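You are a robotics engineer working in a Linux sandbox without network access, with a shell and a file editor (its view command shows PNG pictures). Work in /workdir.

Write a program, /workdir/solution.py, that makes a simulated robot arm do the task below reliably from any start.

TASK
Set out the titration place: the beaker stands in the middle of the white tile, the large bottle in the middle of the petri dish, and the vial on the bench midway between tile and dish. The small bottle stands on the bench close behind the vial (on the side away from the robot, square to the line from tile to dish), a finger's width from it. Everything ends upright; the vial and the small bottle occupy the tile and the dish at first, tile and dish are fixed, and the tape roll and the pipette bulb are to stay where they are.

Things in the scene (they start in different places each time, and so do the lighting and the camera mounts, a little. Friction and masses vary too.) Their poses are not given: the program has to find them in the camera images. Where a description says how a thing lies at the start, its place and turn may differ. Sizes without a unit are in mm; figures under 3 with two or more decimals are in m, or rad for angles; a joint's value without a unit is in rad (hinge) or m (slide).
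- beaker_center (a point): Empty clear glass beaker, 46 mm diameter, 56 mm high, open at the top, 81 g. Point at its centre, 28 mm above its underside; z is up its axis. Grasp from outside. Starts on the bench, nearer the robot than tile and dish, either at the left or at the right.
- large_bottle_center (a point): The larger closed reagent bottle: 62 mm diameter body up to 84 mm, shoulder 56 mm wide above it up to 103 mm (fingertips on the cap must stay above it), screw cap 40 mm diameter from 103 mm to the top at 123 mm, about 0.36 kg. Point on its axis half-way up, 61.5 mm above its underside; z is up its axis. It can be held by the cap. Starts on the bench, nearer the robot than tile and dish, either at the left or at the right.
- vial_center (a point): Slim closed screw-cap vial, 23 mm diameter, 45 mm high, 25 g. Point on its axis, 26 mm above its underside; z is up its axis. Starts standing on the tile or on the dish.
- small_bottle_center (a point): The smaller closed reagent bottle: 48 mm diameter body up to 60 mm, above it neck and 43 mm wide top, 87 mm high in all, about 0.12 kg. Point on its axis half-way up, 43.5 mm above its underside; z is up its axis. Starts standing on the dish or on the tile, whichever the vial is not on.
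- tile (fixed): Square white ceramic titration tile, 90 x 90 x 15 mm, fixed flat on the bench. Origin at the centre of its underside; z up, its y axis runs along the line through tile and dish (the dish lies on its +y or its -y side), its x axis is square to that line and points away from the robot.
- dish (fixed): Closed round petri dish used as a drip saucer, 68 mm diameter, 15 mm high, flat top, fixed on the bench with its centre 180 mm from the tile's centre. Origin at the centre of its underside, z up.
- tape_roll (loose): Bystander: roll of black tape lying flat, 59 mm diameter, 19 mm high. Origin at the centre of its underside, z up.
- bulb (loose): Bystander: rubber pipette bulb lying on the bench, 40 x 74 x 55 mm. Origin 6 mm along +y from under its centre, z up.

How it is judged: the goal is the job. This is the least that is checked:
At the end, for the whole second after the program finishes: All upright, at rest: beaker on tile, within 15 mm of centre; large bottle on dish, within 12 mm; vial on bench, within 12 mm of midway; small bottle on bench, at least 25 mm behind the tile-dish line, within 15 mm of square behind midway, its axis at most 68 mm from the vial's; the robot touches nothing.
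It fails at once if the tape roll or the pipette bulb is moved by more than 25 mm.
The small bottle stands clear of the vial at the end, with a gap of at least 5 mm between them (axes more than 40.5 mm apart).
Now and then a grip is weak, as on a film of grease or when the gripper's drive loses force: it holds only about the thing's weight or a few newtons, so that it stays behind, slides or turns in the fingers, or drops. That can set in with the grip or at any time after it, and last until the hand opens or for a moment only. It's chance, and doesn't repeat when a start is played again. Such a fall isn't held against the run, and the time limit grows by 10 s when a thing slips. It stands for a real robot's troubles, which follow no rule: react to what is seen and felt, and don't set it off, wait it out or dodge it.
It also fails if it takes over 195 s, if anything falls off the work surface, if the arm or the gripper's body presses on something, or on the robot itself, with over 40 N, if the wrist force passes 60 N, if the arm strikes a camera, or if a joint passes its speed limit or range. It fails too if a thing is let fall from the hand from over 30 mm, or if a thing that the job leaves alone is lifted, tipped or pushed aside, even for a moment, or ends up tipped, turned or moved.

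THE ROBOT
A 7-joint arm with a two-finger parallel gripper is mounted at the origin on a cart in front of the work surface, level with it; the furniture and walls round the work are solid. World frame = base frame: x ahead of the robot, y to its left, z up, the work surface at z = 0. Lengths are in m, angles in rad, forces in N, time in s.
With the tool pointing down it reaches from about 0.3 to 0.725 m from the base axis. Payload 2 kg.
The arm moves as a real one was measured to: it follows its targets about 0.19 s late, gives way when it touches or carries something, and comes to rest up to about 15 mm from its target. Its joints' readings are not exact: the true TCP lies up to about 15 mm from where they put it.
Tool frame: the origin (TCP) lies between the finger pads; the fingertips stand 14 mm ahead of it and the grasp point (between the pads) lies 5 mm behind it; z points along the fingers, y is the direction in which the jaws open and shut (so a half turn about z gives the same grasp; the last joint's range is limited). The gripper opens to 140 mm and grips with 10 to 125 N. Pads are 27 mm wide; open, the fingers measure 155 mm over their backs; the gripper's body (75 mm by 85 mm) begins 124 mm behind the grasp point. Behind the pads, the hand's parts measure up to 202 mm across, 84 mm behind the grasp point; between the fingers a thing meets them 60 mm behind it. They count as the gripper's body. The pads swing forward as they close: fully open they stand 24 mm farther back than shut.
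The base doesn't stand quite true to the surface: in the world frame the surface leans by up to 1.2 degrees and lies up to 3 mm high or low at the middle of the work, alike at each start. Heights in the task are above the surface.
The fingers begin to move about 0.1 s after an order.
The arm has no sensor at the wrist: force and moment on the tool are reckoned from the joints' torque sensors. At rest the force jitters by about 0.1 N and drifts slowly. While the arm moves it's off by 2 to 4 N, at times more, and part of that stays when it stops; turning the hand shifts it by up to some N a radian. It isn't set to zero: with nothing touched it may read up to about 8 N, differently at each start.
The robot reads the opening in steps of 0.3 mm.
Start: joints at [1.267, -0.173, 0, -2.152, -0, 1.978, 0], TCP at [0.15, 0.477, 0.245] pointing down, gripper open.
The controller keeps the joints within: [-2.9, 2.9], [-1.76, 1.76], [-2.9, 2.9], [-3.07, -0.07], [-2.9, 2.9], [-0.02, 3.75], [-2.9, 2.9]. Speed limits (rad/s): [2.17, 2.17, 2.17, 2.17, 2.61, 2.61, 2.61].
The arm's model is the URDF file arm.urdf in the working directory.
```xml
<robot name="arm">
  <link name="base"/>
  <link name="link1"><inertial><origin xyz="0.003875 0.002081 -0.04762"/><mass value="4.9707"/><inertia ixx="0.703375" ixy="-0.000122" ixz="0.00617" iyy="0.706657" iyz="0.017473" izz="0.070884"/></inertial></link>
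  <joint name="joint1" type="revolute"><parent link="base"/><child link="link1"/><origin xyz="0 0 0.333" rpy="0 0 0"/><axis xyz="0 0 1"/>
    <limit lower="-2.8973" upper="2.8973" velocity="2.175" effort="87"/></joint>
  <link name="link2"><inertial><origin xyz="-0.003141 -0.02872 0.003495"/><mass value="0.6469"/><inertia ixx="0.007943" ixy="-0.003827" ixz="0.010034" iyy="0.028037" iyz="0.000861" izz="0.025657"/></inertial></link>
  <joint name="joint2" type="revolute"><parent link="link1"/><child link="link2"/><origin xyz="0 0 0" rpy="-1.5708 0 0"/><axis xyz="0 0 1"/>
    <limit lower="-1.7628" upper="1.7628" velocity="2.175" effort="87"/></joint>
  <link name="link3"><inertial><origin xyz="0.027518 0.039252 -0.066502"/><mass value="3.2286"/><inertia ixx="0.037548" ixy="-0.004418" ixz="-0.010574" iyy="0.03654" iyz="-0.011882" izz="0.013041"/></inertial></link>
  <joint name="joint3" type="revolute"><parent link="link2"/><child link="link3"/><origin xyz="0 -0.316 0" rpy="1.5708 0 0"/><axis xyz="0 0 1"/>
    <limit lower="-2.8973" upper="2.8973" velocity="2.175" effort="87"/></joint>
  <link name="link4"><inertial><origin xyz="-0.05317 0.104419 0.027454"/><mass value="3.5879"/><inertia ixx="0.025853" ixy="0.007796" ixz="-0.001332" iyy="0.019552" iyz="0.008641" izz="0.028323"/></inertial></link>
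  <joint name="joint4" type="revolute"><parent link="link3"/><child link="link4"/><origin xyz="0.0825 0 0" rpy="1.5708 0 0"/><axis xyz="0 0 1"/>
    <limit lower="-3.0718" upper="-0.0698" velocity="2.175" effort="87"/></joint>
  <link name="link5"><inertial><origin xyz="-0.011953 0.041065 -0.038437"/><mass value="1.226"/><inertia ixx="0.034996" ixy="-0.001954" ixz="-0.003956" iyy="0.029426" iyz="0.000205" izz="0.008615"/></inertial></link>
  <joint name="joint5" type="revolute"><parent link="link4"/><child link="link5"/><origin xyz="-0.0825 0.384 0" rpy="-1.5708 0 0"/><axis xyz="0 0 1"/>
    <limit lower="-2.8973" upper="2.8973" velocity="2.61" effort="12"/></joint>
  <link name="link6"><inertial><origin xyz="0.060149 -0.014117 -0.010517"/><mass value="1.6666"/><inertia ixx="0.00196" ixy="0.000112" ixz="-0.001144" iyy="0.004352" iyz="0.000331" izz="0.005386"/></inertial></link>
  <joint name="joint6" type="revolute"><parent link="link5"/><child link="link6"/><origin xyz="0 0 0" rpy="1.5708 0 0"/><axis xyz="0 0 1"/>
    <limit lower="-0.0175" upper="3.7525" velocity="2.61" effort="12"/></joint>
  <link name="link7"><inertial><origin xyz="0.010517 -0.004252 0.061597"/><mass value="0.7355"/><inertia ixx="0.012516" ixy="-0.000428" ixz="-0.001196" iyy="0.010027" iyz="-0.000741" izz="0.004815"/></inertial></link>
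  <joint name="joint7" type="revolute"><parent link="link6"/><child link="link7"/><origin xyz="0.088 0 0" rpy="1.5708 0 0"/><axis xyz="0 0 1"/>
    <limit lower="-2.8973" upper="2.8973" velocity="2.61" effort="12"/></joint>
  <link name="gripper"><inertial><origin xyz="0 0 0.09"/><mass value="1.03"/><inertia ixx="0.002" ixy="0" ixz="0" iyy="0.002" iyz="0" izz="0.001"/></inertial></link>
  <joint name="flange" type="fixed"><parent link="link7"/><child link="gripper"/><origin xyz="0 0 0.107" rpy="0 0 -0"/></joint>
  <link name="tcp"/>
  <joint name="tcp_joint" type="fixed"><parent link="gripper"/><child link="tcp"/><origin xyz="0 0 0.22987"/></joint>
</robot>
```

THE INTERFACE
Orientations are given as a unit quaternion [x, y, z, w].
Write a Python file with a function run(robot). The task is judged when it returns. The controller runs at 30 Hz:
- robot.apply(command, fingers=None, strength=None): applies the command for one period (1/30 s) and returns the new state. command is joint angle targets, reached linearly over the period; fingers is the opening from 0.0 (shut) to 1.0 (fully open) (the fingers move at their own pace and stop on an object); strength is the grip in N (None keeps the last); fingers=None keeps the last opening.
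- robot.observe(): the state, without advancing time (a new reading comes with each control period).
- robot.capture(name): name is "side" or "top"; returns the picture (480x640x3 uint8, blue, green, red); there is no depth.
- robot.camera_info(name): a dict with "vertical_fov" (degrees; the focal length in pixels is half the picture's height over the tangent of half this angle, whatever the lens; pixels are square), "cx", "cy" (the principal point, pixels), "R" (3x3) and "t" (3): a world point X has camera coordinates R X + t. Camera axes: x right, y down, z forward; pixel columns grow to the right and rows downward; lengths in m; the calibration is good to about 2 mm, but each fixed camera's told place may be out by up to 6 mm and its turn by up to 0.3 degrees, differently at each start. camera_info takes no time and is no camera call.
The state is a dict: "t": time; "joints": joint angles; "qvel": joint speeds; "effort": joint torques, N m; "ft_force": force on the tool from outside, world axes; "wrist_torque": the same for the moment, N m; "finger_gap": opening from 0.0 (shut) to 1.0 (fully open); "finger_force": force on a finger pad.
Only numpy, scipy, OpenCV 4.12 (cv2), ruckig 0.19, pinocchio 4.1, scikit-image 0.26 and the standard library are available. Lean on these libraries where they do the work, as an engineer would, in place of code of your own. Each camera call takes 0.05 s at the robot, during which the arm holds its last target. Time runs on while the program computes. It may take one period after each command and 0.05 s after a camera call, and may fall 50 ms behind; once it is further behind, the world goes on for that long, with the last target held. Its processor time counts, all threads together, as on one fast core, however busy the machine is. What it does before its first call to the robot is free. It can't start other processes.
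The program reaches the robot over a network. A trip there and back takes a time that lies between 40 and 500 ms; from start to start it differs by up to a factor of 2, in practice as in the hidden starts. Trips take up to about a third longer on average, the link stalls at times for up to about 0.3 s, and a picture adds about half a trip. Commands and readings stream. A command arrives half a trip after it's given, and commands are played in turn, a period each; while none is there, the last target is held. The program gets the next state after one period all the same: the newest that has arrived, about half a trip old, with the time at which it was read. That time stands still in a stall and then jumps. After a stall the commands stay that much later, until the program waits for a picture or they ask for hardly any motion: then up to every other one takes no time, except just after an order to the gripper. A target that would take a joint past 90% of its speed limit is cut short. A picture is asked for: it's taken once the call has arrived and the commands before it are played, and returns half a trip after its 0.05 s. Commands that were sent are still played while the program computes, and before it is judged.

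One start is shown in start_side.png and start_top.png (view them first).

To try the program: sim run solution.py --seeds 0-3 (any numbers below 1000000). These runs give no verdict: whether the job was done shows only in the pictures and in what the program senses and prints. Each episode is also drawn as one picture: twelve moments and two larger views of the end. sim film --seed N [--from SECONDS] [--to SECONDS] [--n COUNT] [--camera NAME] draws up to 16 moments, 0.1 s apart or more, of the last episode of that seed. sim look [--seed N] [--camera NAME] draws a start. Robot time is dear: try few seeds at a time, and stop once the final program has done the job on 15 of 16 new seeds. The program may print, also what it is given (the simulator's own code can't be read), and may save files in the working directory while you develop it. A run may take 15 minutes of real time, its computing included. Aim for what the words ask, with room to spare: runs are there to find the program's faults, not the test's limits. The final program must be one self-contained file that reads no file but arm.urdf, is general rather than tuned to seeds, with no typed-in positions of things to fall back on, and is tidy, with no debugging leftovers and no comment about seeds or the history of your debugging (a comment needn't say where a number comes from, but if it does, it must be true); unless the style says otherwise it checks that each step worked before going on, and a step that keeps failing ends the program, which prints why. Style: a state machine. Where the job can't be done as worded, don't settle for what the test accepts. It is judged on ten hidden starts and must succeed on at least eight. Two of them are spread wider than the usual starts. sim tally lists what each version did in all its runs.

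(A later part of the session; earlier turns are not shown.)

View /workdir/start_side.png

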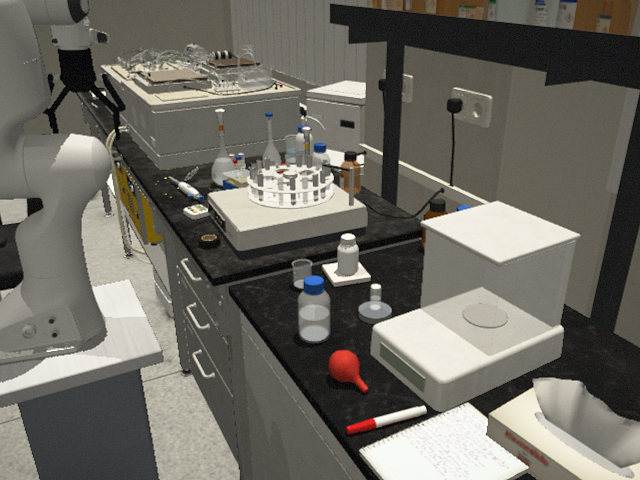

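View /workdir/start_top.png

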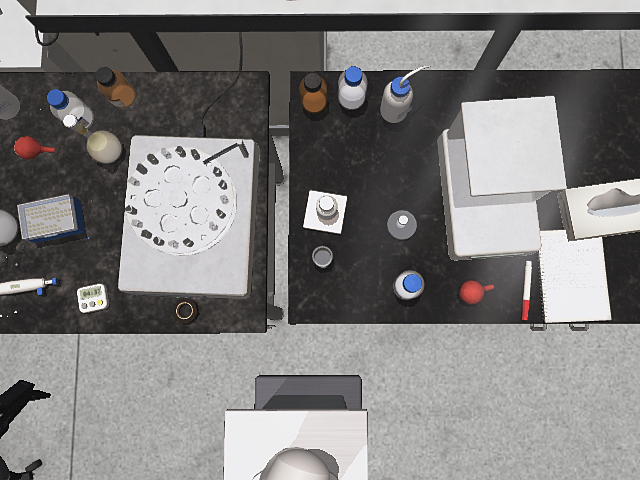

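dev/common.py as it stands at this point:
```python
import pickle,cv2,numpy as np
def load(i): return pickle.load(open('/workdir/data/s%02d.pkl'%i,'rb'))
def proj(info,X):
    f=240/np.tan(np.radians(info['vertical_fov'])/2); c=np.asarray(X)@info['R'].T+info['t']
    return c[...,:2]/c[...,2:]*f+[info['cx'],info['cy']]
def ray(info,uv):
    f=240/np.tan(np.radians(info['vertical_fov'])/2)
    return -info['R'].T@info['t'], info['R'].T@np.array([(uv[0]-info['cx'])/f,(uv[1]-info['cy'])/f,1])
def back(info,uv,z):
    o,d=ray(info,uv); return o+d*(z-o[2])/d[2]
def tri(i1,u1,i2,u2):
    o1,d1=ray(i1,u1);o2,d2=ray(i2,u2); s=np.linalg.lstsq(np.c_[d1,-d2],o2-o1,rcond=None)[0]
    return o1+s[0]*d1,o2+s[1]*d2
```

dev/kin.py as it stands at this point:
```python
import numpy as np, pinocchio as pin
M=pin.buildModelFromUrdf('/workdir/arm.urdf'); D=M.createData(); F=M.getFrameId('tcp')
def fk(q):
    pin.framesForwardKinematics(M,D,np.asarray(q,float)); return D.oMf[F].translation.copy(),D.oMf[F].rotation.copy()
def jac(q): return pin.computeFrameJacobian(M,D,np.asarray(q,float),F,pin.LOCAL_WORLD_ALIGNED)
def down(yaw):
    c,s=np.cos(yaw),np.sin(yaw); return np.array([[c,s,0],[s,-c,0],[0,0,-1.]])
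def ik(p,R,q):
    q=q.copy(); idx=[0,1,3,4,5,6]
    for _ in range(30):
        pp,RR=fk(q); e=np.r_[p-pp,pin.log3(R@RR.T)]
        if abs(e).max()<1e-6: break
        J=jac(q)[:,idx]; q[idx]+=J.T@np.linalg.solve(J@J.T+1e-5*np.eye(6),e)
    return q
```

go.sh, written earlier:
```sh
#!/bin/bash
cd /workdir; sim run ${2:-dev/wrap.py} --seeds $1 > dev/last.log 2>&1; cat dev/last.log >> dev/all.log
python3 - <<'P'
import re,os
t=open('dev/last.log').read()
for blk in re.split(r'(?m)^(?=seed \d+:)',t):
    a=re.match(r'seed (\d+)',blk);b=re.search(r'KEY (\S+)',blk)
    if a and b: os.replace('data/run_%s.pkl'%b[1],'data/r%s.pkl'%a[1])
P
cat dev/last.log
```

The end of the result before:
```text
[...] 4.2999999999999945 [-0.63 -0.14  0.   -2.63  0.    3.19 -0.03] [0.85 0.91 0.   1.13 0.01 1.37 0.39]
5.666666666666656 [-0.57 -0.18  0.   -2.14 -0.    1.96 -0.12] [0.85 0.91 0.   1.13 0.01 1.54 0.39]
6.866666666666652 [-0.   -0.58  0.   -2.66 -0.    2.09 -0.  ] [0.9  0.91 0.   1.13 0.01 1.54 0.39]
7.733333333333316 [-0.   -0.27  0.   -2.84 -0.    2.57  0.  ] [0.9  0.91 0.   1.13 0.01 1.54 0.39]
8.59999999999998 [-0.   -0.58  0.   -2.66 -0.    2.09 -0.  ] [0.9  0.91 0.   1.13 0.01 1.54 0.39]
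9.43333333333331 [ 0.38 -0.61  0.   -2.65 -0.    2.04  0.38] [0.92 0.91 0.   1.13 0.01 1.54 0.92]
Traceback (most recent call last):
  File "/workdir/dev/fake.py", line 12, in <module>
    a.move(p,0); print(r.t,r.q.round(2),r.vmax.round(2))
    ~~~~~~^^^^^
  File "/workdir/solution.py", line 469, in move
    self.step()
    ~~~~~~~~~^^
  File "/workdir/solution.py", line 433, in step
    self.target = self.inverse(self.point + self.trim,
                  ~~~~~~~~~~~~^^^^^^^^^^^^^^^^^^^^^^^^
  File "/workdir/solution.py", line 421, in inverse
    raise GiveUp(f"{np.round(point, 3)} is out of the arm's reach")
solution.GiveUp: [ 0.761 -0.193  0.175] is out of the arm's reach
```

```bash
cd /workdir/dev; python3 - <<'E'
import pickle,numpy as np
R=pickle.load(open('res.pkl','rb'))
for k in ('tile','dish','big','bk'):
    a=np.array([r[k] for r in R]); print(k,a.min(0).round(3),a.max(0).round(3),np.linalg.norm(a,axis=1).max())
print(sorted(round(np.linalg.norm((r['tile']+r['dish'])/2+.0535*np.array([np.cos(r['a']),np.sin(r['a'])])),3) for r in R))
E
cd ..; dev/go.sh 0-1
```

```text
tile [ 0.539 -0.248] [ 0.683 -0.025] 0.6851121629227559
dish [ 0.516 -0.287] [ 0.675 -0.03 ] 0.7147064384865193
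big [ 0.39  -0.322] [ 0.518 -0.015] 0.5325754396505707
bk [ 0.372 -0.335] [ 0.565 -0.034] 0.5733186997348363
[np.float64(0.6), np.float64(0.623), np.float64(0.626), np.float64(0.628), np.float64(0.631), np.float64(0.642), np.float64(0.649), np.float64(0.652), np.float64(0.656), np.float64(0.656), np.float64(0.656), np.float64(0.659), np.float64(0.66), np.float64(0.699), np.float64(0.7), np.float64(0.708), np.float64(0.71), np.float64(0.715), np.float64(0.716), np.float64(0.717), np.float64(0.721), np.float64(0.725), np.float64(0.728), np.float64(0.733)]
seed 0: ran (124.4 s, 1.7 s of it while the program computed)
  peaks (forces smoothed over 0.04 s; joint_speed as a share of its limit): {'wrist_N': 5.12, 'joint_speed': 0.62}
  printed:
       DBG 0.0 survey
       DBG trip 0.47779999999999995
       DBG large bottle 0.86
       DBG beaker 0.88
       DBG small bottle 0.89
       DBG vial 0.86
       DBG 1.2 show_hand
       DBG cal [0.1 0.3 0.2 0.1 0.2 1.3 0.9 0.9] [ 0.6  0.8  0.7 -1.1  1.5 -1.3  0.   0.8 -0.1  0.3 -0.7 -0.2 -0.1  0.2
     -0.3 -0.4  0.1 -0.6  0.2  0.4]
       DBG large bottle 0.86
       DBG beaker 0.88
       DBG small bottle 0.89
       DBG vial 0.86
    [ 14.6 s] calibrated on 5 sightings of the fingertips
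       DBG 14.6 choose
       DBG 14.6 approach
       DBG align [ 0.8 -4.4  2.2] [0. 0. 0.]
       DBG align [ 1.1 -2.8  2.2] [ 0.8 -5.4  2.2]
       DBG align [-0.5 -1.8 -2.9] [ 0.8 -5.4  2.2]
       DBG align [-0.3 -0.  -0.5] [ 0.2 -7.2 -1.7]
       DBG 22.6 grasp
       DBG grip vial 0.02079 24.572941922815517 [ 3.41345123  3.19948911 -2.52453166]
       DBG 23.8 carry
       DBG route [ 0.631 -0.225  0.04 ] [ 0.643 -0.183] [ 0.655 -0.141] 0.063 1.05 1.05
       DBG align [-5.6  3.   7.8] [ 0.2 -7.2 -1.7]
       DBG align [-4.4  3.  -1. ] [-6.4 -3.2  6.1]
       DBG align [4.1 1.1 0.6] [-11.8  -0.3   5. ]
       DBG align [ 3.9 -1.4  0.6] [-6.7  0.8  5.7]
       DBG align [ 2.1 -1.1 -0.9] [-1.8 -0.6  6.3]
       DBG 31.3 set_down
       DBG align [ 4.5 -1.5 -6.7] [-1.8 -0.6  6.3]
       DBG align [ 4.2 -1.4  0.7] [ 3.7 -2.1 -0.4]
       DBG align [-2.  -0.  -0.5] [ 8.9 -3.5  0.3]
       DBG down [0.0017 0.     0.01  ] 0.0004 8.017409419134038
       DBG 37.7 release
       DBG 38.5 withdraw
       DBG 41.4 inspect
       DBG small bottle 0.9
       DBG large bottle 0.86
       DBG beaker 0.87
       DBG vial 0.9
    [ 42.1 s] from their places: vial 2.8 mm, small bottle 98.5 mm, large bottle 227.1 mm, beaker 229.8 mm
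       DBG err [2.8 0.2]
       DBG 42.1 choose
       DBG 42.1 approach
       DBG align [ 1.6 -3.   2.6] [ 0. -0.  0.]
       DBG align [ 2.  -2.7 -0.8] [ 0. -0.  0.]
       DBG align [ 1.9 -2.7 -0.8] [ 2.  -3.7 -0.8]
       DBG align [2.2 1.4 0.7] [ 3.9 -7.4 -1.6]
       DBG 49.2 grasp
       DBG grip small bottle 0.0363 38.90069262990437 [ 2.6291681   3.63963576 -1.61009294]
       DBG 50.3 carry
       DBG route [ 0.68  -0.06   0.082] [ 0.743 -0.133] [ 0.706 -0.156] 0.105 1.05 1.05
       DBG align [-10.3   3.4   6. ] [ 3.9 -7.4 -1.6]
       DBG align [1.2 0.7 2.3] [-7.4 -3.1  4.5]
       DBG 55.5 set_down
       DBG align [ 9.9 -1.1 -2.9] [-7.4 -3.1  4.5]
       DBG align [ 5.4 -0.1  1.5] [ 3.4 -4.1  1.5]
       DBG align [-5.2  0.7  0.5] [ 9.8 -4.2  3.1]
       DBG align [-5.6  0.8  0.3] [ 3.6 -3.5  3.6]
       DBG align [-2.4  0.1  3.6] [-2.9 -2.6  3.9]
       DBG align [ 0.3 -0.5 -0.8] [-6.4 -2.5  7.5]
       DBG down [-0.005   0.0016  0.0098] 0.0 7.924615123892666
       DBG 65.1 release
       DBG 66.1 withdraw
       DBG 69.0 inspect
       DBG vial 0.9
       DBG large bottle 0.86
       DBG beaker 0.87
       DBG small bottle 0.87
    [ 69.7 s] from their places: vial 2.8 mm, small bottle 4.3 mm, large bottle 227.1 mm, beaker 229.8 mm
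       DBG err [-4.1  1.5]
       DBG 69.7 choose
       DBG 69.7 approach
       DBG align [ 1.1 -4.8  0.4] [-0. -0.  0.]
       DBG align [ 0.6 -3.5  0.1] [ 1.1 -5.8  0.4]
       DBG align [-2.  -1.2 -1.4] [ 1.1 -5.8  0.4]
       DBG 75.6 grasp
       DBG grip large bottle 0.03432 59.276035039220005 [ 1.03639636  4.29154754 -2.91448178]
       DBG 76.7 carry
       DBG route [ 0.408 -0.271  0.107] [ 0.52  -0.249] [ 0.632 -0.227] 0.141 1.22 1.22
       DBG align [1.8 0.6 9.8] [ 1.1 -5.8  0.4]
       DBG 81.7 set_down
       DBG align [ 4.1 -0.6  2.8] [ 1.1 -5.8  0.4]
       DBG align [1.2 0.6 2.8] [ 6.3 -6.3  3.2]
       DBG down [-0.0011 -0.0006  0.0102] 0.004 7.706311738880293
       DBG 86.4 release
       DBG 87.2 withdraw
       DBG 89.7 inspect
       DBG vial 0.9
       DBG small bottle 0.87
       DBG beaker 0.87
       DBG large bottle 0.85
    [ 90.5 s] from their places: vial 2.8 mm, small bottle 4.3 mm, large bottle 1.8 mm, beaker 229.8 mm
       DBG err [-1.3 -1.3]
       DBG 90.5 choose
       DBG 90.5 approach
       DBG align [ 2.6 -1.8  0.7] [ 0. -0.  0.]
       DBG align [ 2.1 -1.3 -1.4] [ 0. -0.  0.]
       DBG 95.8 grasp
       DBG grip beaker 0.0429 29.805427701852523 [ 1.18301518  2.49356081 -2.09987608]
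       DBG 96.9 carry
       DBG route [ 0.449 -0.07   0.036] [ 0.564 -0.062] [ 0.679 -0.053] 0.074 1.22 1.22
       DBG align [ 2.5 -1.2  3.1] [ 0. -0.  0.]
       DBG 101.9 set_down
       DBG align [ 8.2 -1.7 -0.8] [ 0. -0.  0.]
       DBG align [-3.2 -0.8 -0.7] [ 9.2 -1.7 -0.8]
       DBG align [-3.3 -0.8 -0.7] [ 5.  -2.5 -1.4]
       DBG align [-3.2 -0.8 -0.7] [ 0.7 -3.3 -2.1]
       DBG align [-3.1 -0.7 -0.6] [-3.5 -4.  -2.8]
       DBG align [-0.9 -0.1 -0.5] [-7.6 -4.7 -3.4]
       DBG down [0.0009 0.0001 0.0005] 0.0075 5.1256591922778
       DBG 108.8 release
       DBG 109.6 withdraw
       DBG 112.3 inspect
       DBG vial 0.9
       DBG small bottle 0.87
       DBG large bottle 0.85
       DBG beaker 0.6
       DBG beaker 0.6
    [113.0 s] inspect: the beaker is not seen standing anywhere
       DBG 113.0 recover
       DBG 114.0 withdraw
       DBG 114.6 inspect
       DBG vial 0.9
       DBG small bottle 0.87
       DBG large bottle 0.85
       DBG beaker 0.6
    [115.3 s] inspect: the beaker is not seen standing anywhere
       DBG 115.3 recover
       DBG 116.4 withdraw
       DBG 117.2 inspect
       DBG vial 0.9
       DBG small bottle 0.87
       DBG large bottle 0.85
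       DBG beaker 0.6
    [117.8 s] inspect: the beaker is not seen standing anywhere
       DBG 117.8 recover
       DBG 118.9 withdraw
       DBG 119.5 inspect
       DBG vial 0.9
       DBG small bottle 0.87
       DBG large bottle 0.85
       DBG beaker 0.6
    [120.2 s] inspect: the beaker is not seen standing anywhere
       DBG 120.2 recover
       DBG 121.3 withdraw
       DBG 122.0 inspect
       DBG vial 0.9
       DBG small bottle 0.87
       DBG large bottle 0.85
       DBG beaker 0.6
    [122.7 s] inspect: the beaker is not seen standing anywhere
    [122.7 s] giving up: steps keep failing, last: the beaker is not seen standing anywhere
    KEY -0.064228
seed 1: ran (112.92 s, 1.76 s of it while the program computed)
  peaks (forces smoothed over 0.04 s; joint_speed as a share of its limit): {'wrist_N': 8.4, 'joint_speed': 0.58}
  printed:
       DBG 0.0 survey
       DBG trip 0.3222
       DBG large bottle 0.89
       DBG beaker 0.88
       DBG small bottle 0.8
       DBG vial 0.84
       DBG 0.8 show_hand
       DBG cal [0.1 0.4 0.3 0.1 0.  1.2 0.1 1. ] [ 0.7  0.3  0.8 -1.2  0.8 -1.9  0.  -0.6 -1.1  0.   0.6 -1.3  0.2 -0.2
      1.3 -0.5 -1.   0.2 -0.   0.1]
       DBG large bottle 0.89
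       DBG beaker 0.87
       DBG small bottle 0.8
       DBG vial 0.84
    [ 13.2 s] calibrated on 5 sightings of the fingertips
       DBG 13.2 choose
       DBG 13.2 approach
       DBG align [ 1.2 -3.7  2.3] [0. 0. 0.]
       DBG align [ 1.6 -3.8 -0.7] [0. 0. 0.]
       DBG align [ 2.4 -1.  -0.8] [ 1.6 -4.8 -0.7]
       DBG 19.2 grasp
       DBG grip vial 0.021119999999999996 19.57282609289905 [-9.48520997  1.37871586  0.22419227]
       DBG 20.2 carry
       DBG route [ 0.622 -0.233  0.04 ] [ 0.607 -0.184] [ 0.592 -0.136] 0.063 -1.05 -1.05
    [ 21.7 s] carry: the vial slipped out of the fingers
       DBG 21.7 recover
       DBG 22.7 withdraw
       DBG 25.5 inspect
       DBG small bottle 0.81
       DBG large bottle 0.88
       DBG beaker 0.87
       DBG vial 0.76
    [ 25.9 s] from their places: vial 102.6 mm, small bottle 102.5 mm, large bottle 195.4 mm, beaker 220.6 mm
       DBG err [ 35.2 -96.4]
       DBG 25.9 choose
       DBG 25.9 approach
       DBG align [ 2.  -1.8  2.3] [ 0. -0. -0.]
       DBG align [ 2.4 -1.7 -0.8] [ 0. -0. -0.]
       DBG 31.2 grasp
       DBG grip vial 0.02079 24.65946761005398 [-9.10053092  3.41501184 -0.28575689]
       DBG 32.2 carry
       DBG route [ 0.628 -0.233  0.04 ] [ 0.61  -0.184] [ 0.592 -0.135] 0.063 -1.05 -1.05
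       DBG align [-2.8 -1.9  4.5] [ 0. -0. -0.]
       DBG 35.6 set_down
       DBG align [ 2.2 -2.9 -0.6] [ 0. -0. -0.]
       DBG align [ 2.4 -0.9 -0.5] [ 3.2 -3.9 -0.6]
       DBG align [ 2.  -0.7  0.4] [ 6.6 -4.8 -1.1]
       DBG down [ 0.0008 -0.0004  0.0147] 0.0061 8.579797170055707
       DBG 40.9 release
       DBG 41.6 withdraw
       DBG 44.4 inspect
       DBG small bottle 0.81
       DBG large bottle 0.88
       DBG beaker 0.87
       DBG vial 0.9
    [ 44.9 s] from their places: vial 3.8 mm, small bottle 102.3 mm, large bottle 195.6 mm, beaker 220.6 mm
       DBG err [ 3.7 -1.1]
       DBG 44.9 choose
       DBG 44.9 approach
       DBG align [ 2.8 -1.4  2.2] [ 0. -0. -0.]
       DBG align [ 2.8 -1.1 -0.7] [ 0. -0. -0.]
       DBG align [ 2.1 -1.1 -0.5] [ 3.8 -1.1 -0.7]
       DBG 50.4 grasp
       DBG grip small bottle 0.03597 38.92163341908599 [-8.82025563  0.96577338  1.89853286]
       DBG 51.4 carry
       DBG route [ 0.571 -0.054  0.082] [ 0.633 -0.063] [ 0.644 -0.123] 0.105 -1.05 -1.05
       DBG align [-0.7 -1.3  5.5] [ 3.8 -1.1 -0.7]
       DBG 54.8 set_down
       DBG align [ 2.  -1.7  3. ] [ 3.8 -1.1 -0.7]
       DBG align [ 1.2 -1.6  2.3] [ 6.8 -2.9  2.3]
       DBG down [-0.0007  0.0016  0.0084] 0.0017 5.5214471546913995
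       DBG 59.1 release
       DBG 60.0 withdraw
       DBG 62.6 inspect
       DBG vial 0.9
       DBG large bottle 0.88
       DBG beaker 0.87
       DBG small bottle 0.85
    [ 63.1 s] from their places: vial 3.8 mm, small bottle 2.6 mm, large bottle 195.4 mm, beaker 220.6 mm
       DBG err [1.7 1.9]
       DBG 63.1 choose
       DBG 63.1 approach
       DBG align [ 2.6 -2.4 -0. ] [ 0. -0.  0.]
       DBG align [ 2.3 -1.9 -1.4] [ 0. -0.  0.]
       DBG 67.5 grasp
       DBG grip large bottle 0.03465 58.962456082845165 [-11.50886466   2.20285421   3.55897273]
       DBG 68.6 carry
       DBG route [ 0.408 -0.157  0.107] [ 0.489 -0.103] [ 0.57  -0.048] 0.141 -1.05 -1.05
       DBG align [ 4.6 -1.4 10.8] [ 0. -0.  0.]
       DBG align [-1.4 -1.  -2. ] [ 5.6 -1.4 10.8]
       DBG 73.6 set_down
       DBG align [ 3.7 -1.4 -2.5] [ 5.6 -1.4 10.8]
       DBG align [ 1.8 -1.1  0.3] [10.3 -2.8  8.3]
       DBG down [0.0002 0.0009 0.0128] 0.004 8.063497326785072
       DBG 77.8 release
       DBG 78.5 withdraw
       DBG 80.8 inspect
       DBG vial 0.9
       DBG small bottle 0.85
       DBG beaker 0.87
       DBG large bottle 0.85
    [ 81.4 s] from their places: vial 3.8 mm, small bottle 2.6 mm, large bottle 3.0 mm, beaker 220.6 mm
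       DBG err [0.4 3. ]
       DBG 81.4 choose
       DBG 81.4 approach
       DBG align [ 1.6 -3.   0.9] [ 0. -0.  0.]
       DBG align [ 1.3 -2.5 -1.4] [ 0. -0.  0.]
       DBG 86.6 grasp
       DBG grip beaker 0.04323 30.716435118883965 [-11.05469571   3.35296641   0.86913224]
       DBG 87.7 carry
       DBG route [ 0.4   -0.274  0.036] [ 0.507 -0.248] [ 0.613 -0.222] 0.074 -1.05 -1.05
       DBG align [ 2.1 -2.8  3.3] [ 0. -0.  0.]
       DBG 92.1 set_down
       DBG align [ 7.8 -4.9  1.9] [ 0. -0.  0.]
       DBG align [-4.2  0.4  0.2] [ 8.8 -5.9  1.9]
       DBG align [-4.1  1.6  0.1] [ 3.5 -5.5  2.1]
       DBG align [-2.9  1.3  1.2] [-1.6 -3.9  2.2]
       DBG align [-1.1  0.8  2.6] [-5.5 -2.6  3.4]
       DBG down [ 0.0008 -0.0007  0.0105] 0.0041 7.590768318981252
       DBG 98.7 release
       DBG 99.4 withdraw
       DBG 102.2 inspect
       DBG vial 0.9
       DBG small bottle 0.85
       DBG large bottle 0.85
       DBG beaker 0.6
       DBG beaker 0.6
    [102.8 s] inspect: the beaker is not seen standing anywhere
       DBG 102.8 recover
       DBG 103.7 withdraw
       DBG 104.4 inspect
       DBG vial 0.9
       DBG small bottle 0.85
       DBG large bottle 0.85
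       DBG beaker 0.6
    [104.9 s] inspect: the beaker is not seen standing anywhere
       DBG 104.9 recover
       DBG 105.8 withdraw
       DBG 106.4 inspect
       DBG vial 0.9
       DBG small bottle 0.85
       DBG large bottle 0.85
       DBG beaker 0.6
    [107.0 s] inspect: the beaker is not seen standing anywhere
       DBG 107.0 recover
       DBG 107.9 withdraw
       DBG 108.7 inspect
       DBG vial 0.9
       DBG small bottle 0.85
       DBG large bottle 0.85
       DBG beaker 0.6
    [109.2 s] inspect: the beaker is not seen standing anywhere
       DBG 109.2 recover
       DBG 110.0 withdraw
       DBG 110.8 inspect
       DBG vial 0.9
       DBG small bottle 0.85
       DBG large bottle 0.85
       DBG beaker 0.6
    [111.3 s] inspect: the beaker is not seen standing anywhere
    [111.3 s] giving up: steps keep failing, last: the beaker is not seen standing anywhere
    KEY -0.070642
seed 0 drawn, picture: /workdir/pics/film_32_0.png
seed 1 drawn, picture: /workdir/pics/film_32_1.png
2 run
```

View /workdir/pics/film_32_1.png

```bash
cd /workdir/dev; cat > tr.py <<'E'
import sys
from common import *
from kin import *
d=pickle.load(open('../data/r%s.pkl'%sys.argv[1],'rb')); a,b=map(float,sys.argv[2:4]); k=int(sys.argv[4]) if len(sys.argv)>4 else 3
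for i,(q,f,s) in enumerate(d['log']):
    if a<=s['t']<=b and i%k==0:
        p,R=fk(q);pm,Rm=fk(s['joints'])
        print('%.2f'%s['t'],(p*1e3).round(),(pm*1e3).round(1),((s['joints']-q)*1e3).round().astype(int),s['ft_force'].round(1),round(f*140),round(s['finger_gap']*140,1),round(s['finger_force'],1))
E
python3 tr.py 1 19.2 22.2 2; echo; python3 tr.py 0 100 109.5 5; python3 - <<'E'
from common import *
L=[]
for s in (0,1):
    d=pickle.load(open('../data/r%d.pkl'%s,'rb')); L.append(cv2.resize(d['pics'][-1][1][130:280,290:450],None,fx=5,fy=5,interpolation=cv2.INTER_NEAREST))
cv2.imwrite('z.png',np.hstack(L))
E
```

View /workdir/dev/z.png

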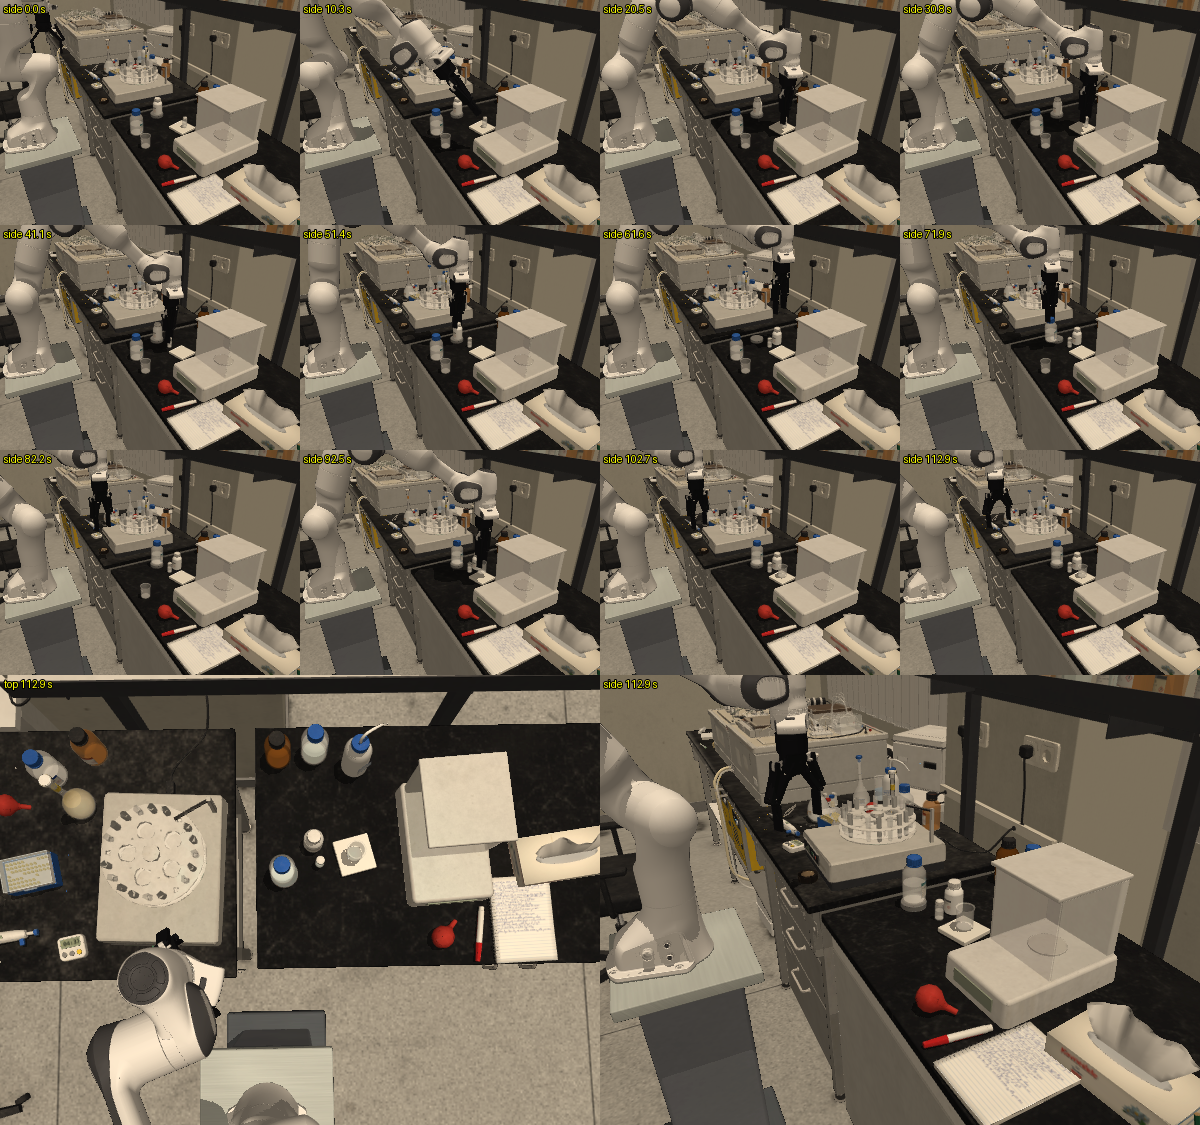

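```text
19.26 [ 631. -249.   60.] [ 626.6 -243.4   61.3] [  4  -7  -2  -4  12 -16 -14] [-9.1  1.8  0.9] 47 53.1 0.0
19.33 [ 631. -249.   60.] [ 626.6 -243.5   61.3] [  4  -7  -2  -4  12 -16 -14] [-9.   2.   0.9] 42 53.1 0.0
19.40 [ 631. -249.   60.] [ 626.6 -243.5   61.3] [  4  -7  -2  -4  12 -16 -14] [-8.9  1.9  0.8] 36 53.1 0.0
19.48 [ 631. -249.   60.] [ 626.6 -243.5   61.3] [  4  -7  -2  -4  12 -16 -14] [-8.9  1.8  0.8] 31 53.1 0.0
19.54 [ 631. -249.   60.] [ 626.6 -243.5   61.3] [  4  -7  -2  -4  12 -16 -14] [-9.   1.8  0.8] 25 53.1 0.0
19.60 [ 631. -249.   60.] [ 626.6 -243.5   61.3] [  4  -7  -2  -4  12 -16 -14] [-8.9  1.8  0.8] 20 53.1 0.0
19.67 [ 631. -249.   60.] [ 626.6 -243.5   61.3] [  4  -7  -2  -4  12 -16 -14] [-9.1  1.8  0.8] 0 48.2 0.0
19.74 [ 631. -249.   60.] [ 626.6 -243.5   61.3] [  4  -7  -2  -4  12 -16 -14] [-9.2  1.7  0.8] 0 42.2 0.0
19.79 [ 631. -249.   60.] [ 626.6 -243.5   61.3] [  4  -7  -2  -4  12 -16 -14] [-9.1  1.7  0.8] 0 37.6 0.0
19.83 [ 631. -249.   60.] [ 626.6 -243.5   61.3] [  4  -7  -2  -4  12 -16 -14] [-9.2  1.7  0.8] 0 34.3 0.0
19.90 [ 631. -249.   60.] [ 626.6 -243.5   61.3] [  4  -7  -2  -4  12 -16 -14] [-9.1  1.7  0.7] 0 28.7 0.0
19.95 [ 631. -249.   60.] [ 626.6 -243.5   61.3] [  4  -7  -2  -4  12 -16 -14] [-9.2  1.7  0.8] 0 24.7 0.0
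20.02 [ 631. -249.   60.] [ 626.9 -243.6   61.5] [  4  -7  -2  -4  12 -16 -14] [-9.1  1.6  1. ] 0 20.8 24.4
20.12 [ 631. -249.   60.] [ 627.  -243.6   61.5] [  4  -7  -2  -4  12 -15 -14] [-9.6  1.4  1.3] 0 20.8 24.5
20.18 [ 631. -249.   60.] [ 627.  -243.6   61.5] [  4  -7  -2  -4  12 -15 -14] [-9.5  1.4  0.5] 0 20.8 24.5
20.25 [ 631. -249.   60.] [ 627.  -243.6   61.5] [  4  -7  -2  -4  12 -15 -14] [-9.5  1.4  0.2] 0 21.1 19.6
20.33 [ 631. -249.   60.] [ 627.  -243.6   61.4] [  4  -6  -2  -4  12 -15 -14] [-9.5  1.4  0.1] 0 22.4 1.5
20.40 [ 631. -249.   62.] [ 627.  -243.6   61.3] [  4  -4  -2  -5  12 -12 -14] [-9.5  1.5  0.1] 0 22.4 1.3
20.51 [ 631. -249.   65.] [ 627.  -243.6   61.3] [  4   0  -2  -6  12  -6 -14] [-9.4  1.4  0. ] 0 22.4 1.2
20.59 [ 631. -249.   69.] [ 627.  -243.6   61.3] [  4   6  -2  -8  12   2 -14] [-9.4  1.4  0.2] 0 22.4 1.2
20.65 [ 631. -249.   73.] [ 627.  -243.6   61.3] [  4  12  -2 -11  12  10 -14] [-9.4  1.4  0.2] 0 22.4 1.2
20.72 [ 630. -249.   77.] [ 627.  -243.6   61.3] [  4  17  -2 -13  12  18 -14] [-9.4  1.3  0.2] 0 22.4 1.2
20.77 [ 630. -249.   81.] [ 627.  -243.6   61.3] [  4  22  -2 -16  12  25 -14] [-9.4  1.3  0.3] 0 22.4 1.2
20.82 [ 630. -249.   84.] [ 627.  -243.6   61.3] [  4  27  -2 -18  12  32 -14] [-9.4  1.3  0.2] 0 22.4 1.2
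20.93 [ 630. -249.   86.] [ 627.  -243.6   61.3] [  4  29  -2 -19  12  36 -14] [-9.4  1.3  0.2] 0 22.4 1.2
21.00 [ 630. -249.   87.] [ 627.  -243.6   61.3] [  4  30  -2 -20  12  37 -14] [-9.4  1.3  0.2] 0 22.4 1.2
21.05 [ 630. -249.   87.] [ 627.1 -243.6   61.4] [  4  30  -2 -19  12  37 -14] [-9.7  1.2 -0.2] 0 22.4 1.2
21.12 [ 630. -249.   87.] [ 627.7 -243.9   62. ] [  4  30  -2 -18  12  37 -14] [-10.1   0.9  -0.7] 0 22.4 1.2
21.15 [ 630. -249.   87.] [ 628.3 -244.1   62.6] [  4  30  -2 -17  12  37 -14] [-9.7  0.7 -1.8] 0 22.4 1.1
21.22 [ 630. -249.   87.] [ 629.9 -244.7   64.6] [  4  29  -2 -14  12  37 -14] [-9.   0.5 -2.2] 0 22.4 1.1
21.32 [ 630. -249.   87.] [ 632.6 -245.8   69.1] [  4  25  -2 -10  12  37 -14] [-9.6  2.1 -1.8] 0 22.4 0.8
21.38 [ 630. -249.   87.] [ 633.7 -246.2   72.2] [  4  21  -2  -8  12  35 -14] [-9.8  1.7 -1.9] 0 22.4 0.9
21.41 [ 630. -249.   87.] [ 634.1 -246.4   74. ] [  4  19  -2  -7  12  33 -14] [-9.3  1.8 -1.5] 0 22.4 1.1
21.48 [ 630. -249.   87.] [ 634.6 -246.5   77.2] [  4  15  -2  -6  12  29 -14] [-10.    2.2  -0.9] 0 21.8 0.9
21.58 [ 630. -249.   87.] [ 635.  -246.7   81. ] [  4   9  -2  -5  12  25 -14] [-8.6  2.5 -0.1] 0 17.8 1.2
21.64 [ 630. -249.   87.] [ 635.1 -246.8   82.3] [  4   7  -2  -5  12  24 -14] [-9.1  2.3 -0.1] 0 16.5 1.2
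21.71 [ 630. -249.   87.] [ 635.3 -246.9   83.2] [  4   6  -2  -5  12  23 -14] [-9.4  2.4  1.8] 0 10.6 1.7
21.80 [ 630. -249.   87.] [ 635.2 -246.9   83.7] [  4   5  -2  -5  12  22 -14] [-8.7  2.6 -1.7] 5 0.0 0.0
21.86 [ 630. -249.   87.] [ 634.9 -246.7   83.5] [  4   5  -2  -5  12  21 -14] [-8.8  2.9 -0.7] 10 0.0 0.0
21.91 [ 630. -249.   87.] [ 634.7 -246.7   83.5] [  4   5  -2  -5  12  21 -14] [-9.   2.6 -0.9] 15 0.0 0.0
21.98 [ 630. -249.   87.] [ 634.6 -246.6   83.5] [  4   5  -2  -5  12  21 -14] [-9.   2.6 -1.2] 20 0.0 0.0
22.07 [ 630. -249.   87.] [ 634.6 -246.6   83.4] [  4   5  -2  -5  12  20 -14] [-8.8  2.6 -1. ] 26 0.0 0.0
22.13 [ 630. -249.   87.] [ 634.6 -246.6   83.4] [  4   5  -2  -5  12  20 -14] [-8.9  2.5 -1. ] 26 0.0 0.0
22.20 [ 630. -249.   87.] [ 634.6 -246.6   83.4] [  4   5  -2  -5  12  20 -14] [-8.9  2.4 -1. ] 26 4.0 0.0

100.00 [610. -68. 100.] [501.8 -73.8 100.9] [ -40 -299   -1 -411   17  131  -52] [ 0.2  2.2 -3.8] 0 42.6 36.0
100.18 [633. -66. 100.] [525.6 -72.5 101.6] [ -38 -301   -1 -427   18  145  -57] [-0.3  2.2 -6.5] 0 42.6 36.0
100.36 [656. -65. 101.] [549.8 -70.8 101.7] [ -35 -303   -1 -443   18  159  -56] [ 0.9  1.9 -5.2] 0 42.6 36.0
100.52 [678. -63. 101.] [571.7 -69.1 101.5] [ -33 -309   -1 -466   18  175  -54] [-0.3  2.7 -4.1] 0 42.6 36.0
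100.70 [687. -63. 101.] [596.9 -67.2 101.5] [ -27 -269   -1 -415   18  162  -48] [-1.3  3.2 -3.6] 0 42.6 36.0
100.84 [687. -63. 101.] [616.2 -65.8 101.6] [ -21 -217   -1 -337   18  136  -43] [ 0.8  2.4 -4.4] 0 42.6 36.0
101.04 [687. -63. 101.] [643.4 -63.8 101.7] [ -13 -141   -1 -223   18   95  -35] [ 1.1  1.7 -4.4] 0 42.6 36.0
101.17 [687. -63. 101.] [661.2 -62.5 101.7] [  -9  -90   -1 -144   18   67  -30] [ 2.3  1.9 -5.7] 0 42.6 36.0
101.37 [687. -63. 101.] [678.8 -61.5  99.4] [ -5 -35  -1 -63  18  40 -26] [ 3.1  2.5 -3.4] 0 42.6 36.0
101.52 [687. -63. 101.] [683.1 -61.7  97.2] [ -4 -17  -1 -40  18  33 -26] [ 3.4  2.9 -3. ] 0 42.6 36.0
101.60 [687. -63. 101.] [683.9 -61.8  96.8] [ -4 -14  -1 -36  18  31 -26] [ 3.6  3.1 -3.1] 0 42.6 36.0
101.86 [687. -63. 101.] [684.4 -61.8  97.6] [ -4 -13  -1 -32  18  28 -26] [ 3.8  3.3 -4. ] 0 42.6 36.0
102.03 [687. -63.  98.] [684.5 -61.9  97.7] [ -4 -16  -1 -30  18  23 -26] [ 3.8  3.3 -4.1] 0 42.6 36.0
102.20 [687. -63.  92.] [684.5 -61.8  97.7] [ -4 -24  -1 -25  18  10 -26] [ 3.9  3.3 -4.2] 0 42.6 36.0
102.30 [687. -63.  85.] [684.5 -61.8  97.7] [ -4 -33  -1 -20  18  -3 -26] [ 3.8  3.4 -4.2] 0 42.6 36.0
102.50 [687. -63.  81.] [684.4 -61.8  97.7] [ -4 -38  -1 -18  18 -11 -26] [ 3.8  3.2 -4. ] 0 42.6 36.0
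102.69 [687. -63.  81.] [683.6 -61.8  95.1] [ -4 -34  -1 -18  18 -11 -26] [ 3.5  3.2 -2.8] 0 42.6 36.0
102.83 [687. -63.  81.] [681.8 -61.6  90.1] [ -4 -27  -1 -18  18 -11 -26] [ 2.8  3.4 -2.1] 0 42.6 36.0
102.99 [687. -63.  81.] [679.8 -61.4  84.6] [ -4 -19  -1 -18  18 -11 -26] [ 2.8  3.1 -2.2] 0 42.6 36.0
103.15 [687. -63.  81.] [678.9 -61.4  81.1] [ -4 -14  -1 -17  18 -10 -26] [0.3 1.9 3.5] 0 42.6 36.6
103.34 [687. -63.  81.] [679.2 -61.3  81.2] [ -4 -14  -1 -17  18 -10 -26] [ 1.2  2.3 -1.7] 0 42.6 36.1
103.47 [687. -63.  81.] [679.2 -61.3  81.2] [ -4 -14  -1 -17  18 -10 -26] [ 1.3  2.5 -2. ] 0 42.6 36.1
103.62 [687. -63.  81.] [679.2 -61.3  81.2] [ -4 -14  -1 -17  18 -10 -26] [ 1.2  2.4 -2. ] 0 42.6 36.1
103.83 [687. -63.  81.] [679.2 -61.3  81.2] [ -4 -14  -1 -17  18 -10 -26] [ 1.3  2.5 -1.8] 0 42.6 36.1
103.97 [687. -63.  81.] [679.2 -61.3  81.2] [ -4 -14  -1 -17  18 -10 -26] [ 1.3  2.4 -1.9] 0 42.6 36.1
104.14 [693. -64.  80.] [679.2 -61.3  81.2] [ -3 -33  -1 -48  19   1 -25] [ 1.3  2.5 -2. ] 0 42.6 36.1
104.28 [697. -65.  80.] [679.2 -61.3  81.2] [ -3 -43  -1 -64  19   7 -24] [ 1.4  2.5 -2. ] 0 42.6 36.1
104.51 [697. -65.  80.] [679.2 -61.3  81.2] [ -3 -43  -1 -64  19   7 -24] [ 1.5  2.5 -2. ] 0 42.6 36.1
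104.67 [697. -65.  80.] [679.4 -61.3  81.3] [ -3 -43  -1 -64  19   7 -24] [ 0.8  2.5 -2.8] 0 42.6 36.0
104.85 [697. -65.  80.] [685.4 -61.9  81.3] [ -3 -30  -1 -45  19   7 -24] [-0.5  2.6 -2.7] 0 42.6 36.1
105.00 [697. -65.  80.] [689.2 -62.2  81.3] [ -3 -22  -1 -32  19   7 -24] [-0.6  1.9 -2.7] 0 42.6 36.1
105.17 [697. -65.  80.] [690.4 -62.3  81.3] [ -3 -20  -1 -29  19   7 -24] [-0.7  2.3 -2.4] 0 42.6 36.1
105.36 [692. -65.  79.] [690.5 -62.3  81.3] [ -1  -8  -1  -7  19  -2 -23] [-0.6  2.1 -2.4] 0 42.6 36.1
105.54 [692. -65.  79.] [690.5 -62.3  81.3] [ -1  -8  -1  -7  19  -2 -23] [-0.7  2.1 -2.4] 0 42.6 36.1
105.67 [692. -65.  79.] [690.5 -62.3  81.3] [ -1  -8  -1  -7  19  -2 -23] [-0.6  2.1 -2.4] 0 42.6 36.1
105.83 [692. -65.  79.] [690.5 -62.3  81.3] [ -1  -8  -1  -7  19  -2 -23] [-0.6  2.1 -2.4] 0 42.6 36.1
105.97 [692. -65.  79.] [690.5 -62.3  81.3] [ -1  -8  -1  -7  19  -2 -23] [-0.6  2.2 -2.4] 0 42.6 36.1
106.21 [688. -66.  79.] [690.5 -62.3  81.3] [  0   4  -1  15  19 -12 -21] [-0.6  2.2 -2.4] 0 42.6 36.1
106.36 [688. -66.  79.] [690.5 -62.3  81.3] [  0   4  -1  15  19 -12 -21] [-0.6  2.2 -2.3] 0 42.6 36.1
106.53 [688. -66.  79.] [690.5 -62.3  81.3] [  0   4  -1  15  19 -12 -21] [-0.6  2.2 -2.3] 0 42.6 36.1
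106.67 [688. -66.  79.] [690.5 -62.3  81.3] [  0   4  -1  15  19 -12 -21] [-0.7  2.1 -2.3] 0 42.6 36.1
106.79 [688. -66.  79.] [690.5 -62.3  81.3] [  0   4  -1  15  19 -12 -21] [-0.6  2.1 -1.8] 0 42.6 36.2
107.04 [685. -67.  78.] [690.5 -62.3  81.3] [  1  12  -1  29  18 -18 -20] [-0.5  2.  -1.8] 0 42.6 36.2
107.20 [684. -67.  78.] [690.5 -62.3  81.3] [  2  16  -1  36  18 -21 -19] [-0.3  2.  -1.8] 0 42.6 36.2
107.36 [684. -67.  78.] [690.5 -62.3  81.3] [  2  16  -1  36  18 -21 -19] [-0.3  1.9 -1.8] 0 42.6 36.2
107.52 [684. -67.  78.] [690.4 -62.4  81.2] [  2  16  -1  36  18 -21 -19] [-0.1  1.9 -0.6] 0 42.6 36.3
107.69 [684. -67.  78.] [690.3 -62.4  81.2] [  2  16  -1  36  18 -21 -19] [0.1 2.3 0.3] 0 42.6 36.3
107.88 [682. -67.  78.] [690.3 -62.4  81.2] [  2  20  -1  42  18 -24 -19] [0.1 2.3 0.3] 0 42.6 36.3
107.98 [680. -67.  77.] [690.3 -62.4  81.2] [  3  27  -1  56  18 -30 -18] [0.2 2.2 0.4] 0 42.6 36.3
108.16 [680. -67.  77.] [690.3 -62.4  81.2] [  3  27  -1  56  18 -30 -18] [0.1 2.2 0.5] 0 42.6 36.3
108.35 [680. -67.  77.] [690.3 -62.4  81.2] [  3  27  -1  56  18 -30 -18] [0.2 2.2 1. ] 0 42.6 36.4
108.50 [680. -67.  77.] [689.9 -62.5  81.2] [  3  25  -1  52  18 -27 -18] [0.5 2.7 1.5] 0 42.6 36.4
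108.68 [680. -67.  77.] [688.6 -62.9  81.1] [  3  21  -1  45  18 -24 -18] [1.4 1.9 1.2] 0 42.6 36.4
108.88 [680. -67.  77.] [688.1 -63.   81.1] [  2  20  -1  43  18 -24 -18] [1.7 1.9 1.1] 45 42.6 36.4
109.03 [680. -67.  77.] [688.1 -63.   81.1] [  2  19  -1  43  18 -23 -18] [1.8 1.8 1.1] 58 42.6 36.4
109.13 [680. -67.  77.] [688.1 -63.   81.1] [  2  19  -1  42  18 -23 -18] [1.7 1.8 1.1] 71 42.6 36.4
109.26 [680. -67.  77.] [688.1 -63.   81.1] [  2  19  -1  42  18 -23 -18] [1.7 1.8 1. ] 76 42.6 36.4
```

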